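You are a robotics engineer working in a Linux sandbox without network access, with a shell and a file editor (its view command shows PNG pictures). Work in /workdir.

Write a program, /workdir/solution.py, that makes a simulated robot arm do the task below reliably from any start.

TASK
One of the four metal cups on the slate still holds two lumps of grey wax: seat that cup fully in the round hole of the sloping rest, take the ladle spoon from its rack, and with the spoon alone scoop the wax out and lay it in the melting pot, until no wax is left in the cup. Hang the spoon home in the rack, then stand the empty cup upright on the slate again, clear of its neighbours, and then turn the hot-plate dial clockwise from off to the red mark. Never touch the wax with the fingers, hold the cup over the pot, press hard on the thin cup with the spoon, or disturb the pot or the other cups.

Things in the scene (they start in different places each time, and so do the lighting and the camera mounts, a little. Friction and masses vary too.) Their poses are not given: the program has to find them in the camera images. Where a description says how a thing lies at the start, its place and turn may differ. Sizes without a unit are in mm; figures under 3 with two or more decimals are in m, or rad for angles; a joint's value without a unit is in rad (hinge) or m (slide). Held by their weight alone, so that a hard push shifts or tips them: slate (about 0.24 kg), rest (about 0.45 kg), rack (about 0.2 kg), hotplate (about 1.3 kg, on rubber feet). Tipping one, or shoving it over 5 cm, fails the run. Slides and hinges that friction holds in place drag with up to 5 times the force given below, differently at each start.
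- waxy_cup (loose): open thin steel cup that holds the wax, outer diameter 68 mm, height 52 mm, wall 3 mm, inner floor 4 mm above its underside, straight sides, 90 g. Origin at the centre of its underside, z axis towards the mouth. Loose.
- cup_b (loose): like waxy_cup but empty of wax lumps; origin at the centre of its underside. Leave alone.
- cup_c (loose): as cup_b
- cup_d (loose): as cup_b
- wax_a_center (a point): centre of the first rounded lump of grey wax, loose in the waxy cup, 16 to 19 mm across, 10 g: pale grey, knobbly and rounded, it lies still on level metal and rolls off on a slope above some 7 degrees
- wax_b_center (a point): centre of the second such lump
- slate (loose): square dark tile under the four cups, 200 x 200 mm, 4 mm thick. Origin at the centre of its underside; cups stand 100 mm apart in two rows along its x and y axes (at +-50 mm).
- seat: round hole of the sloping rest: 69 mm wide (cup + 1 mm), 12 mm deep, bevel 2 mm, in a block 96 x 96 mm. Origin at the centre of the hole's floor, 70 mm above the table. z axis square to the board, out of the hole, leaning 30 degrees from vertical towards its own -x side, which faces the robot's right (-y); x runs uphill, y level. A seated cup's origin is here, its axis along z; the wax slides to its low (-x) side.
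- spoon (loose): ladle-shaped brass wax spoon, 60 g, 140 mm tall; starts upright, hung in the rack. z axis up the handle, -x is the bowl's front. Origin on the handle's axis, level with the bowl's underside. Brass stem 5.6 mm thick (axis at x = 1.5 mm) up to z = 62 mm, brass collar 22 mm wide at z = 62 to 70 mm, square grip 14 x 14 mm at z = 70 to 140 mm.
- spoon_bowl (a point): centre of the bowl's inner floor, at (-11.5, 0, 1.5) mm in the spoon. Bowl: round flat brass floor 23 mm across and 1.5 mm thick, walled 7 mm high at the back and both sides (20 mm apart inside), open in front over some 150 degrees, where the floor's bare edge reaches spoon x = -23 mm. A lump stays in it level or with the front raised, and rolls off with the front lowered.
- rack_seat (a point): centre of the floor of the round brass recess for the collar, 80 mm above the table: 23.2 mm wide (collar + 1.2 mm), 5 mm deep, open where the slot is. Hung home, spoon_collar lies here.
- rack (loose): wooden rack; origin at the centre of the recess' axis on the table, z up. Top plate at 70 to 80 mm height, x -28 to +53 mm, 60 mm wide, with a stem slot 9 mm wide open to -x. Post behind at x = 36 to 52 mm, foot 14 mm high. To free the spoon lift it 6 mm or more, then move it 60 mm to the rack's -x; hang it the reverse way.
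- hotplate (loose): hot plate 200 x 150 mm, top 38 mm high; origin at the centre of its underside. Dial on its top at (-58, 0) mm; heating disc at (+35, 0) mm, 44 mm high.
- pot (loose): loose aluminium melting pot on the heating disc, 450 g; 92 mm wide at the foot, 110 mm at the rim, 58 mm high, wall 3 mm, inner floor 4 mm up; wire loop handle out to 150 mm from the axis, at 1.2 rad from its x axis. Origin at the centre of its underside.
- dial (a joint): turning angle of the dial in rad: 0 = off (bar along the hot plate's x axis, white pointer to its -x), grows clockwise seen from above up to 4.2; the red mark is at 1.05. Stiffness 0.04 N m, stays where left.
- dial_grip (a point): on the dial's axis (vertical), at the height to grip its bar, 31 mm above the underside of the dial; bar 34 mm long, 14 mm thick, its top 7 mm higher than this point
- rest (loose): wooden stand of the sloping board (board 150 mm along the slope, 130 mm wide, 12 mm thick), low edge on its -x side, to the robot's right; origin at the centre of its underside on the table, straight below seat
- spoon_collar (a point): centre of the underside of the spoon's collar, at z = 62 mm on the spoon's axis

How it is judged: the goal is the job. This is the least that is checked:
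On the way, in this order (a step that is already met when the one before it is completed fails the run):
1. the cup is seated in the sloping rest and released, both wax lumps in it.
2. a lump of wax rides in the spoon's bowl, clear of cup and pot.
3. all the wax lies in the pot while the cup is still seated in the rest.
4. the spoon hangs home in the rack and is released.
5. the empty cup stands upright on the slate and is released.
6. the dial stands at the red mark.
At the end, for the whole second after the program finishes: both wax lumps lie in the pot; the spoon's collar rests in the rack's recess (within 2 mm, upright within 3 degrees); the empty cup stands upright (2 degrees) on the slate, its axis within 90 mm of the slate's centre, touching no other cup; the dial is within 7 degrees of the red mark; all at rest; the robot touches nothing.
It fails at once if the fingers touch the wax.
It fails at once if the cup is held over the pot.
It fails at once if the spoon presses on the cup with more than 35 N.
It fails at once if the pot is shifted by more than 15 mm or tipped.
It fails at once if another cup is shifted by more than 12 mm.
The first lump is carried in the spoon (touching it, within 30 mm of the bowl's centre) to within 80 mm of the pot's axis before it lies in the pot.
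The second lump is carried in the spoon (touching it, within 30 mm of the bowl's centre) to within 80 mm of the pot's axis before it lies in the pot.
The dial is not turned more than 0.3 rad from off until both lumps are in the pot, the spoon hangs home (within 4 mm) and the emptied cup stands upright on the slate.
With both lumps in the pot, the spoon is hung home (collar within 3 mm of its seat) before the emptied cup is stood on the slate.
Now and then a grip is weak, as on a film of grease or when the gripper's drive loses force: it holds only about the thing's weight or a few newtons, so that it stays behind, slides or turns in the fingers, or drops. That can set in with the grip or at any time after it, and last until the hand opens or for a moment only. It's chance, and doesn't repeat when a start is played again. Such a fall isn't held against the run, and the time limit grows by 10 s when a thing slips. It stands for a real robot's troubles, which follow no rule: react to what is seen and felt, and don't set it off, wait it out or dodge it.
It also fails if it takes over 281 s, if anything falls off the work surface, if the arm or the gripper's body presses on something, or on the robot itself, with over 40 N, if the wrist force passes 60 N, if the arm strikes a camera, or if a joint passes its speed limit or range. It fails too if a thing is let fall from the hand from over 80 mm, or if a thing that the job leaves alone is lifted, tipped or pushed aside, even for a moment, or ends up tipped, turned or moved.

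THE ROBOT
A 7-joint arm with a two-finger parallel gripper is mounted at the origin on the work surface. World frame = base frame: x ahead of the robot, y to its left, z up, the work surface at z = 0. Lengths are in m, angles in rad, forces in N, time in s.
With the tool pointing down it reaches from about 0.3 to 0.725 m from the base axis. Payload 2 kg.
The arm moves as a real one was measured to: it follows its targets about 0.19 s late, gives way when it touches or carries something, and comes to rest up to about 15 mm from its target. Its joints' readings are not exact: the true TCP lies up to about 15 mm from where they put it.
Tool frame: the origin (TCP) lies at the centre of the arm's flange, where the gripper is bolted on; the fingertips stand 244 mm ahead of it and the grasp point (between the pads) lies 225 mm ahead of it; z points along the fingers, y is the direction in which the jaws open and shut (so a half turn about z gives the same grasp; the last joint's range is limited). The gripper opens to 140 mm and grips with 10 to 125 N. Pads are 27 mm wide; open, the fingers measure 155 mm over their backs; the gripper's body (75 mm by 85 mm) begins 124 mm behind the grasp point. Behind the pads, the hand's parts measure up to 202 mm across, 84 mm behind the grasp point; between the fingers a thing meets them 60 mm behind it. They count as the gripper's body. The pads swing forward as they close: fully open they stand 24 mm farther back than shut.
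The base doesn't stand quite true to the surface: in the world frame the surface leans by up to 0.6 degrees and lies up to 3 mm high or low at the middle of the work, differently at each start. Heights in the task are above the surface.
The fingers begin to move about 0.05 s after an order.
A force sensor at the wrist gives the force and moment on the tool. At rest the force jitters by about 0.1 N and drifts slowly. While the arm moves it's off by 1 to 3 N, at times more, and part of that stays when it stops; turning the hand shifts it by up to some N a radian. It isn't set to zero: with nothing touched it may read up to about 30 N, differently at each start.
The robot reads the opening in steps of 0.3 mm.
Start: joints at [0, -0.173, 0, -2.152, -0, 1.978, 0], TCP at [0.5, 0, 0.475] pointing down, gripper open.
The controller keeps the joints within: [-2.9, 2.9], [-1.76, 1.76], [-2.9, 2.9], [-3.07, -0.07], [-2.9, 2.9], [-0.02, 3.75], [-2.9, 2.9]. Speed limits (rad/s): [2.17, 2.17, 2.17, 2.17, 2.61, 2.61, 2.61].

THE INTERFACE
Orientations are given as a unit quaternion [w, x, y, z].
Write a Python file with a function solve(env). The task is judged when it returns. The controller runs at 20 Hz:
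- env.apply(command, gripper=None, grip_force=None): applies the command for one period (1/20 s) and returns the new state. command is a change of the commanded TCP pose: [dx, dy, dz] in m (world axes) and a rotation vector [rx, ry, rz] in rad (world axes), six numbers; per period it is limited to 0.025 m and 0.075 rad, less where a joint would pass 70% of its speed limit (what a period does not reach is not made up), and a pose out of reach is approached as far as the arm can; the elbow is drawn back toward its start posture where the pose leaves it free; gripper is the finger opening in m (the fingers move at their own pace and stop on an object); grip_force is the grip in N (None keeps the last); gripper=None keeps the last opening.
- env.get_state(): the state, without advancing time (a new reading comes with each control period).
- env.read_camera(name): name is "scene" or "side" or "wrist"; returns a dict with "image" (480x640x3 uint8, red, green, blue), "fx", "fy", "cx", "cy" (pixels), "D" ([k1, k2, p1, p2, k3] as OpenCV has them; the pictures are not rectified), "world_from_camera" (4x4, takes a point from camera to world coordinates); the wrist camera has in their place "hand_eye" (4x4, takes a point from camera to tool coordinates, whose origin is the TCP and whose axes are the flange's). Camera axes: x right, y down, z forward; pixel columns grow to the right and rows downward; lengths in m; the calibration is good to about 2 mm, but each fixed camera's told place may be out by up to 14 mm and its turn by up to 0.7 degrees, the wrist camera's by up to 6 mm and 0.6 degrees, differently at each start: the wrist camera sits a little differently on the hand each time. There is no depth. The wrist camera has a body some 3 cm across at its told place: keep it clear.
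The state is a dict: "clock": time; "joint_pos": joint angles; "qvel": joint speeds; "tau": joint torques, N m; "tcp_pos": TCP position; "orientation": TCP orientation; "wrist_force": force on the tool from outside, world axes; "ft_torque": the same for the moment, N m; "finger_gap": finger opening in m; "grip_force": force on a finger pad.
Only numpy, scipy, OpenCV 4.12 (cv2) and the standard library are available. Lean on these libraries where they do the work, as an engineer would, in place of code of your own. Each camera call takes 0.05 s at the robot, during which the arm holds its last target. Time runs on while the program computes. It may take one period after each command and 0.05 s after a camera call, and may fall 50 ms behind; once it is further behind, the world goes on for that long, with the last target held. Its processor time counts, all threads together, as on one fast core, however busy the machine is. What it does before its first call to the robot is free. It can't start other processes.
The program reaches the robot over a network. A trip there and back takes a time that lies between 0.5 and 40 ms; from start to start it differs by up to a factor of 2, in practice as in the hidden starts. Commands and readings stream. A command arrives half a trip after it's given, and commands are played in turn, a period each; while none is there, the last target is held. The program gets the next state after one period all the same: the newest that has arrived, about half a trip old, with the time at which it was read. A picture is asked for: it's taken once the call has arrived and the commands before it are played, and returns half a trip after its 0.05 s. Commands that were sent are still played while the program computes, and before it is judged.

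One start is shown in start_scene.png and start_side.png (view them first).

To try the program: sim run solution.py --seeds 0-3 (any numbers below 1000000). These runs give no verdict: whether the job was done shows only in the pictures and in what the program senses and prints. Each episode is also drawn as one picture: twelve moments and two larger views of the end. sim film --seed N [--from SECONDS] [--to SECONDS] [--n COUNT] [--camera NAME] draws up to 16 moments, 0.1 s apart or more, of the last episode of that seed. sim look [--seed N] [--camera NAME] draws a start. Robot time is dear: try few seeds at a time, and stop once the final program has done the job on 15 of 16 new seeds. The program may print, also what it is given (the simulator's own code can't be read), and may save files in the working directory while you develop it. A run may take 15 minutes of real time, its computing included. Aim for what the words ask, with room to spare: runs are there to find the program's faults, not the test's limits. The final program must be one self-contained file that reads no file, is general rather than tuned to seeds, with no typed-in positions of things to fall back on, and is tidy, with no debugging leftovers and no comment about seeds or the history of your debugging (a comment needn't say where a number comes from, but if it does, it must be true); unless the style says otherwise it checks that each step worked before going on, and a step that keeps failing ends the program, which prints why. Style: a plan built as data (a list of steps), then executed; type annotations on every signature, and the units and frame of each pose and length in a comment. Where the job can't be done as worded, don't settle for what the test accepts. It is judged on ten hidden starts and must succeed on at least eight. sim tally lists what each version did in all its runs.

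View /workdir/start_scene.png

View /workdir/start_side.png

```bash
cd /workdir; ls -la; sim --help; sim run --help; sim film --help; sim look --help; nproc; python3 -c "import scipy,cv2,numpy;print(scipy.__version__,cv2.__version__,numpy.__version__)"; python3 --version
```

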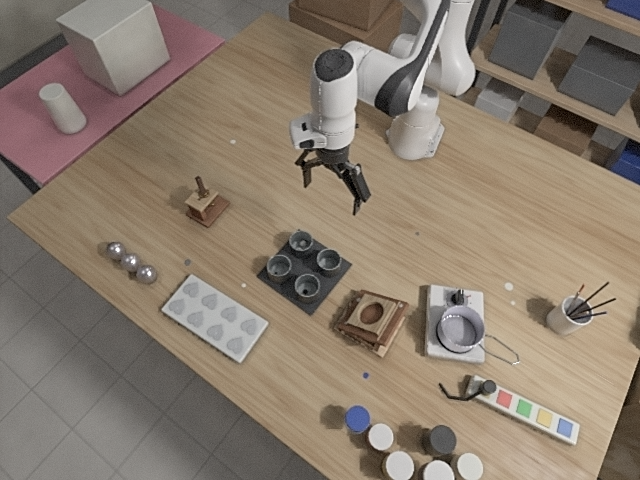

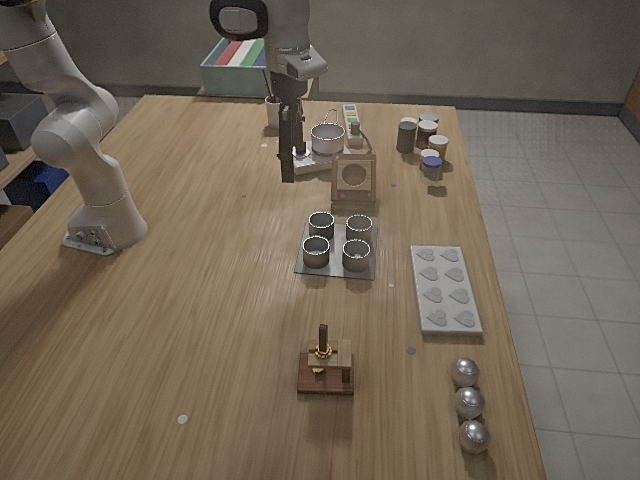

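```text
total 876
drwxr-xr-x  3 agent agent   4096 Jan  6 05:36 .
drwxr-xr-x 23 root  root    4096 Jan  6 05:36 ..
drwxr-xr-x  2 agent agent   4096 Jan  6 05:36 pics
-rw-r--r--  1 agent agent 477066 Jan  1  1970 start_scene.png
-rw-r--r--  1 agent agent 405370 Jan  1  1970 start_side.png
usage: sim [-h] {run,look,film,tally} ...

positional arguments:
  {run,look,film,tally}

options:
  -h, --help            show this help message and exit
usage: sim run [-h] [--seeds SEEDS] [--film] program

positional arguments:
  program

options:
  -h, --help     show this help message and exit
  --seeds SEEDS
  --film
usage: sim film [-h] [--seed SEED] [--from START] [--to STOP] [--n N]
                [--camera CAMERA]

options:
  -h, --help       show this help message and exit
  --seed SEED
  --from START
  --to STOP
  --n N
  --camera CAMERA
usage: sim look [-h] [--seed SEED] [--camera CAMERA]

options:
  -h, --help       show this help message and exit
  --seed SEED
  --camera CAMERA
4
1.16.1 4.12.0 2.3.5
Python 3.13.15
```

```bash
cd /workdir; for s in 1 2 3; do for c in scene side wrist; do sim look --seed $s --camera $c; done; done; ls pics; sim tally
```

```text
picture: /workdir/pics/look_1.png
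picture: /workdir/pics/look_2.png
picture: /workdir/pics/look_3.png
picture: /workdir/pics/look_4.png
picture: /workdir/pics/look_5.png
picture: /workdir/pics/look_6.png
picture: /workdir/pics/look_7.png
picture: /workdir/pics/look_8.png
picture: /workdir/pics/look_9.png
look_1.png
look_2.png
look_3.png
look_4.png
look_5.png
look_6.png
look_7.png
look_8.png
look_9.png
no runs yet
```

```bash
cd /workdir; python3 -c "
import cv2,numpy as np
im=[cv2.imread(f'pics/look_{i}.png') for i in range(1,10)]
print([i.shape for i in im])
cv2.imwrite('m.png',np.vstack([np.hstack(im[i:i+3]) for i in (0,3,6)]))"
```

View /workdir/m.png

```text
[(480, 640, 3), (480, 640, 3), (480, 640, 3), (480, 640, 3), (480, 640, 3), (480, 640, 3), (480, 640, 3), (480, 640, 3), (480, 640, 3)]
```

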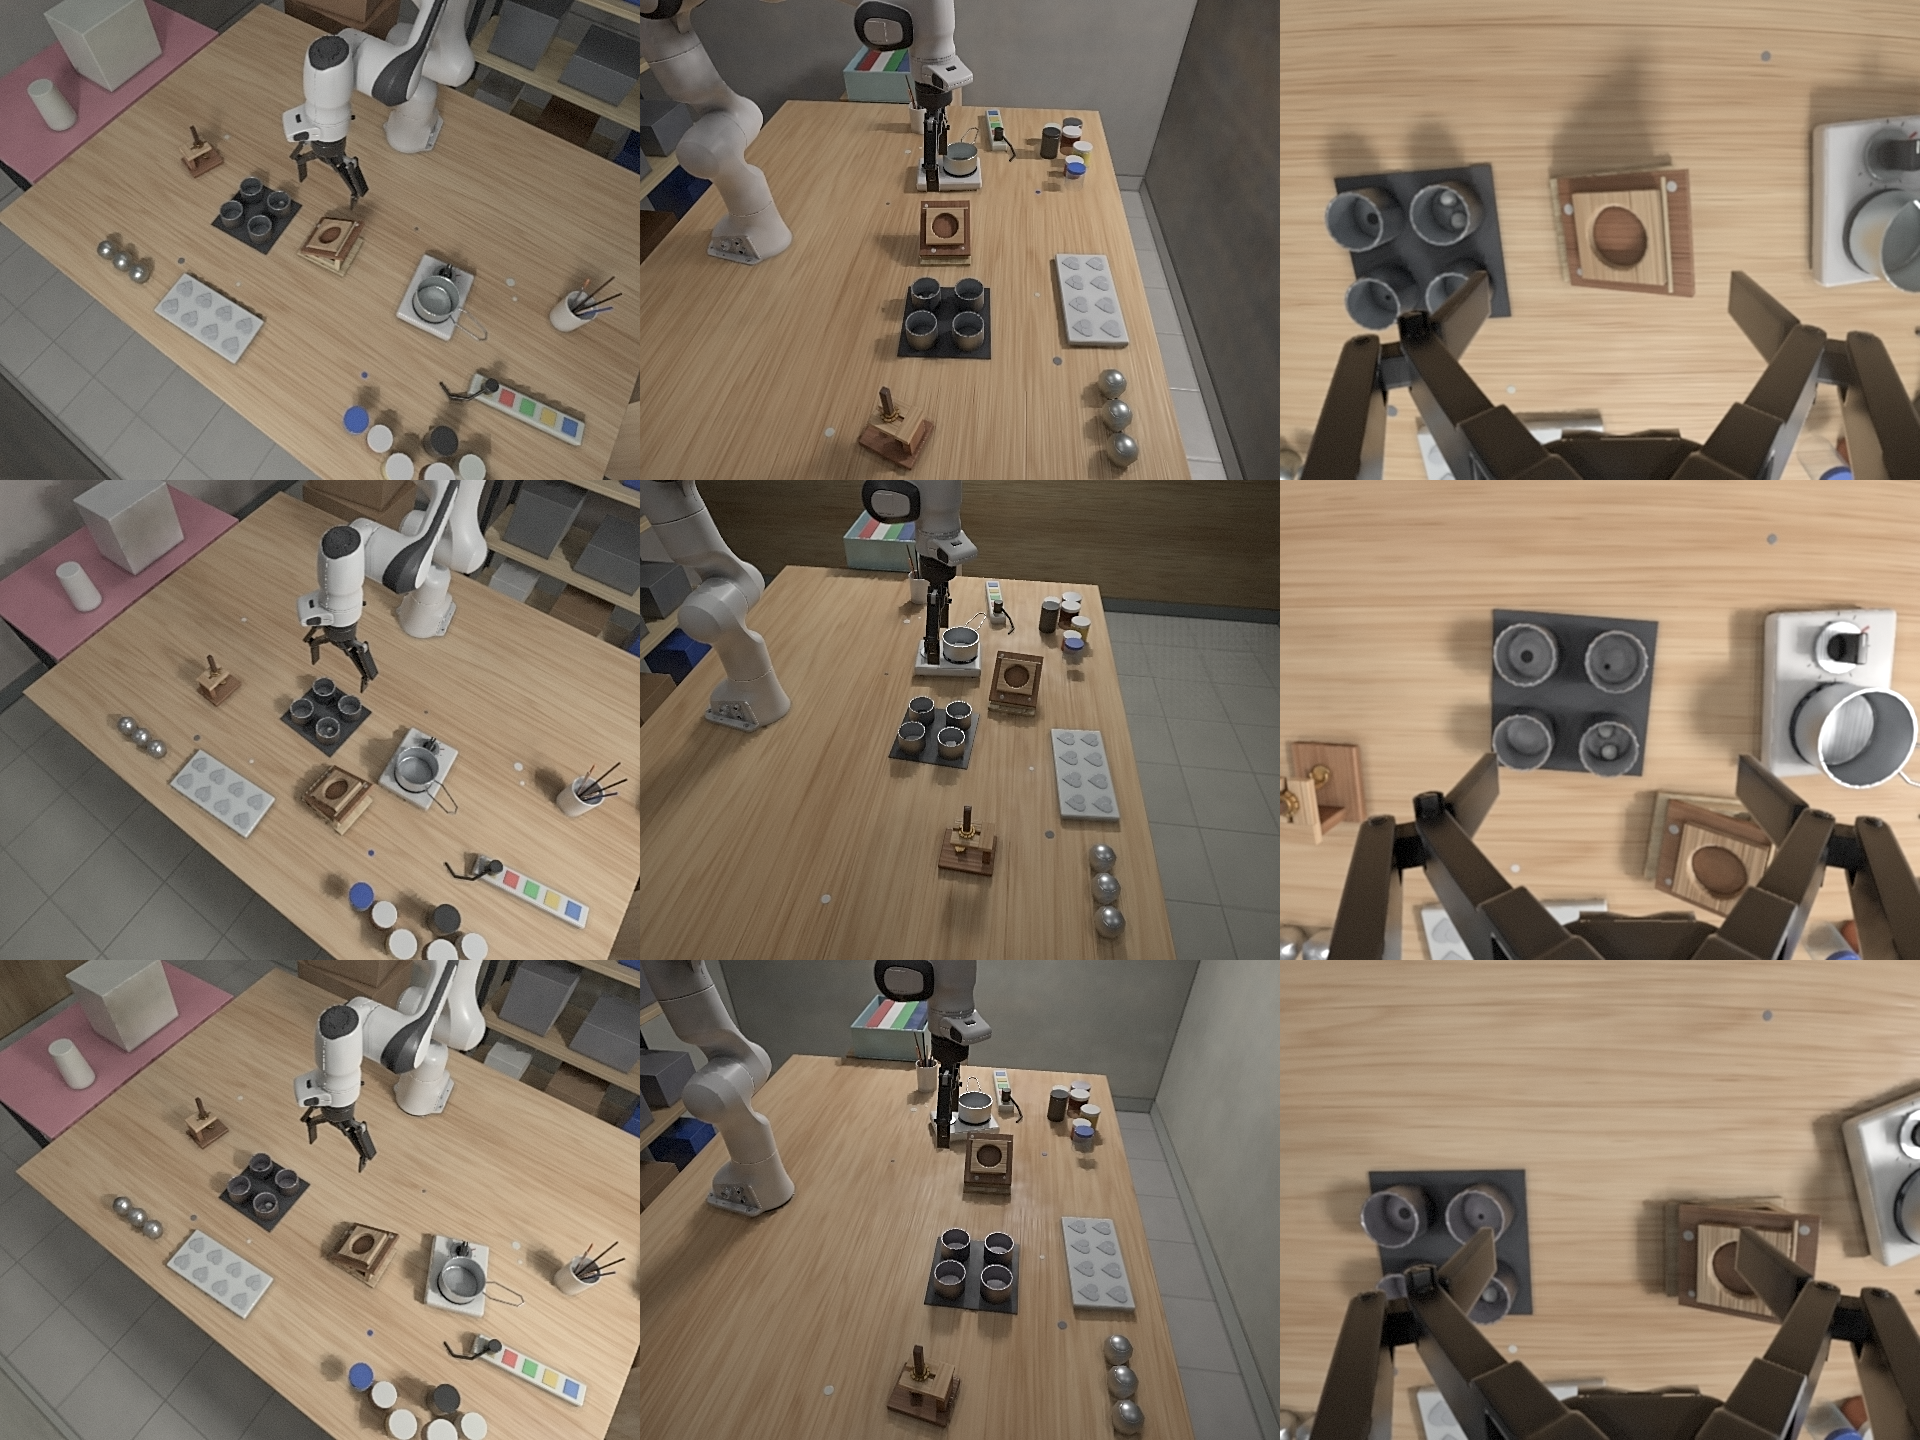

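```bash
mkdir -p /workdir/dev /workdir/data; cd /workdir; cat > dev/e1.py <<'E'
import numpy as np, pickle, time, os
from scipy.spatial.transform import Rotation as Rot
def solve(env):
    np.set_printoptions(precision=4,suppress=True,linewidth=150)
    log=[];shots=[]
    s=env.get_state(); print(s)
    def R(s): q=s['orientation']; return Rot.from_quat([q[1],q[2],q[3],q[0]])
    cp=np.array(s['tcp_pos']); cR=R(s); R0=cR
    def shot(n,tag):
        c=env.read_camera(n); shots.append((tag,n,c,env.get_state())); return c
    for n in ('scene','side','wrist'):
        c=shot(n,'start'); print(n,{k:v for k,v in c.items() if k!='image'})
    def go(p,r,T,hold=20,g=None):
        nonlocal cp,cR
        p0=cp.copy(); r0=cR; rv=(r*r0.inv()).as_rotvec(); N=int(T*20)
        for i in range(1,N+1+hold):
            u=min(1,i/N); u=u*u*(3-2*u)
            pp=p0+u*(np.array(p)-p0); rr=Rot.from_rotvec(rv*u)*r0
            s=env.apply(np.r_[pp-cp,(rr*cR.inv()).as_rotvec()],g); cp=pp;cR=rr
            log.append((s,cp.copy(),cR.as_quat()))
        print(round(s['clock'],2),cp,'err',1000*(s['tcp_pos']-cp),np.degrees((R(s)*cR.inv()).as_rotvec()),s['wrist_force'],s['finger_gap'])
    for g in (0.1,0.068,0.04,0.014,0.0,0.14):
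        go(cp,cR,0.1,18,g); shot('wrist','g%g'%g)
    Z=lambda a:Rot.from_euler('z',a,degrees=True)*R0
    for p,a in [((.52,-.35,.45),0),((.52,-.35,.40),-90),((.52,-.15,.40),0),((.52,0.05,.40),0),((.52,0.05,.40),90),((.52,0.05,.40),-90),((.52,.3,.42),0),((.5,0,.475),0)]:
        go(p,Z(a),2.5); shot('wrist',str((p,a))); shot('scene','');shot('side','')
    for d in ([.002,0,0],[.002,0,0],[.002,0,0],[-.002,0,0],[-.002,0,0],[-.002,0,0],[0,.003,0],[0,.003,0],[0,-.003,0],[0,-.003,0],[0,0,.003],[0,0,.003],[0,0,-.003],[0,0,-.003]):
        go(cp+d,cR,0.1,12)
    pickle.dump((log,shots),open('/workdir/data/e1_%d.pk'%len(os.listdir('/workdir/data')),'wb'))
E
time sim run dev/e1.py --seeds 1; ls data
```

```text
seed 1: ran (47.8 s)
  peaks (forces smoothed over 0.04 s; joint_speed as a share of its limit): {'wrist_N': 0.67, 'joint_speed': 0.57}
  printed:
    {'clock': 0.0, 'joint_pos': array([ 0.    , -0.1735,  0.    , -2.1508,  0.    ,  1.9786, -0.    ]), 'qvel': array([-0.0019, -0.0001,  0.002 ,  0.0018,  0.0016,  0.0017,  0.0009]), 'tau': array([ -0.0154, -25.0386,  -0.1627,  23.786 ,   0.6778,   2.5141,  -0.0363]), 'tcp_pos': array([0.5002, 0.    , 0.4756]), 'orientation': array([-0.    ,  1.    ,  0.    ,  0.0007]), 'wrist_force': array([  2.0739, -13.3365,  -6.0346]), 'ft_torque': array([-0.0413,  0.0774, -0.2008]), 'grip_force': 0.0, 'finger_gap': 0.139988}
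    scene {'fx': 442.6758196603016, 'fy': 442.6758196603016, 'cx': 319.910426820976, 'cy': 237.38124649461696, 'D': array([-0.023,  0.   ,  0.   ,  0.   ,  0.   ]), 'world_from_camera': array([[-0.5744,  0.7098, -0.4077,  1.0263],
           [ 0.8185,  0.5045, -0.2749,  0.3387],
           [ 0.0105, -0.4916, -0.8708,  1.1258],
           [ 0.    ,  0.    ,  0.    ,  1.    ]])}
    side {'fx': 454.25211659269, 'fy': 454.25211659269, 'cx': 315.48342859169395, 'cy': 233.35682867717335, 'D': array([-0.0193,  0.    ,  0.    ,  0.    ,  0.    ]), 'world_from_camera': array([[ 0.993 ,  0.0506, -0.1068,  0.6575],
           [ 0.1135, -0.6597,  0.7429, -0.8604],
           [-0.0329, -0.7498, -0.6609,  0.8268],
           [ 0.    ,  0.    ,  0.    ,  1.    ]])}
    wrist {'fx': 365.9004790388876, 'fy': 365.9004790388876, 'cx': 320.15706545759343, 'cy': 236.7291331296921, 'D': array([-0.0586,  0.    ,  0.    ,  0.    ,  0.    ]), 'hand_eye': array([[-0.0004,  0.972 ,  0.2349, -0.0797],
           [-1.    , -0.0004,  0.0001,  0.0087],
           [ 0.0002, -0.2349,  0.972 ,  0.02  ],
           [ 0.    ,  0.    ,  0.    ,  1.    ]])}
    1.23 [0.5002 0.     0.4756] err [0.0001 0.0017 0.    ] [-0.0002  0.0001  0.0003] [  2.0001 -13.387   -6.0702] 0.099856
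    2.31 [0.5002 0.     0.4756] err [-0.0008  0.0024  0.0009] [ 0.0001 -0.      0.0003] [  2.1262 -13.176   -5.8747] 0.06794
    3.39 [0.5002 0.     0.4756] err [-0.0012 -0.0015  0.0003] [ 0.      0.     -0.0002] [  1.8844 -13.1796  -6.0194] 0.040132
    4.47 [0.5002 0.     0.4756] err [ 0.0001 -0.0044  0.0005] [-0.      0.0001 -0.0005] [  1.9142 -12.9839  -6.1437] 0.013904
    5.55 [0.5002 0.     0.4756] err [ 0.0003 -0.0044  0.0016] [ 0.0001 -0.0002 -0.0002] [  1.8475 -13.0937  -5.9838] 0.0
    6.63 [0.5002 0.     0.4756] err [-0.0006 -0.0045  0.0016] [-0.0001 -0.     -0.001 ] [  1.9776 -12.9598  -6.1015] 0.139988
    10.22 [ 0.52 -0.35  0.45] err [-1.0254  3.022  -1.312 ] [-1.0265 -0.6385 -0.2208] [  2.3754 -13.3652  -5.9554] 0.139988
    13.96 [ 0.52 -0.35  0.4 ] err [0.8677 0.4282 2.8378] [0.2192 0.7976 0.9788] [ -0.7968 -12.4605  -6.1774] 0.139988
    17.7 [ 0.52 -0.15  0.4 ] err [ 6.5304 -1.2638 -1.258 ] [ 0.8416  0.8288 -0.7788] [  2.1795 -13.0253  -6.1177] 0.139988
    21.44 [0.52 0.05 0.4 ] err [ 4.9129 -1.5032 -1.0819] [0.1532 1.0167 0.7925] [  2.1624 -13.5003  -5.9275] 0.139988
    25.19 [0.52 0.05 0.4 ] err [ 4.7582  0.1803 -0.9726] [ 0.1905  0.9381 -0.7919] [  2.8216 -10.3128  -6.1109] 0.139988
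    28.94 [0.52 0.05 0.4 ] err [ 4.8281 -0.5562 -0.9632] [ 0.4936  0.8967 17.3662] [  0.3024 -13.4942  -6.0749] 0.139988
    32.68 [0.52 0.3  0.42] err [-1.9393 -2.5066 -1.0116] [ 0.8431 -0.8685 15.7929] [  2.2426 -12.7595  -5.9788] 0.139988
    36.42 [0.5   0.    0.475] err [ 8.7417  1.1202 -2.0047] [ 0.0997 -0.6955 15.9222] [  2.6374 -12.7292  -5.7867] 0.139988
    37.37 [0.502 0.    0.475] err [ 6.6699  0.9682 -1.8647] [-0.0995 -0.6839 15.981 ] [  2.6216 -12.3751  -5.8476] 0.139988
    38.07 [0.504 0.    0.475] err [ 4.6363  0.8415 -1.7403] [-0.2542 -0.6767 16.0237] [  2.5737 -12.58    -6.2348] 0.139988
    38.77 [0.506 0.    0.475] err [ 2.6165  0.7404 -1.6641] [-0.3737 -0.6684 16.0539] [  2.853  -12.6608  -5.7522] 0.139988
    39.47 [0.504 0.    0.475] err [ 4.6016  0.69   -1.618 ] [-0.4679 -0.6602 16.0695] [  2.6058 -12.6595  -5.9067] 0.139988
    40.17 [0.502 0.    0.475] err [ 6.5928  0.6513 -1.5877] [-0.5404 -0.6533 16.0825] [  2.6184 -12.4996  -5.9416] 0.139988
    40.87 [0.5   0.    0.475] err [ 8.4782  0.6201 -1.8476] [-0.5922 -0.614  16.0939] [  2.7228 -12.6849  -5.957 ] 0.139988
    41.57 [0.5   0.003 0.475] err [ 8.4606  0.3924 -1.8281] [-0.6571 -0.6085 16.3927] [  2.535  -12.556   -5.2712] 0.139988
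    42.27 [0.5   0.006 0.475] err [ 8.4333  0.0969 -1.8162] [-0.7094 -0.6048 16.6827] [  2.481 -12.426  -5.687] 0.139988
    42.97 [0.5   0.003 0.475] err [ 8.4577  0.2826 -1.8193] [-0.7109 -0.6022 16.3657] [  2.4851 -13.0477  -6.4454] 0.139988
    43.67 [0.5   0.    0.475] err [ 8.465   0.5838 -1.827 ] [-0.7131 -0.5989 16.1281] [  2.6314 -12.525   -6.195 ] 0.139988
    44.37 [0.5   0.    0.478] err [ 7.5508  0.5233 -3.1283] [-0.7176 -0.63   16.1241] [  2.6467 -12.8147  -6.0532] 0.139988
    45.07 [0.5   0.    0.481] err [ 6.3111  0.516  -3.9232] [-0.7328 -0.6551 16.127 ] [  2.6056 -12.9097  -6.0444] 0.139988
    45.77 [0.5   0.    0.478] err [ 6.31    0.4986 -0.9184] [-0.745  -0.653  16.1293] [  2.5083 -13.0038  -6.2042] 0.139988
    46.47 [0.5   0.    0.475] err [ 5.4948  0.4898 -0.0478] [-0.7192 -0.3962 16.1324] [  2.3076 -12.6638  -5.7228] 0.139988
seed 1 drawn, picture: /workdir/pics/film_1_1.png
1 run
e1_0.pk

real	0m58.786s
user	0m0.020s
sys	0m0.010s
```

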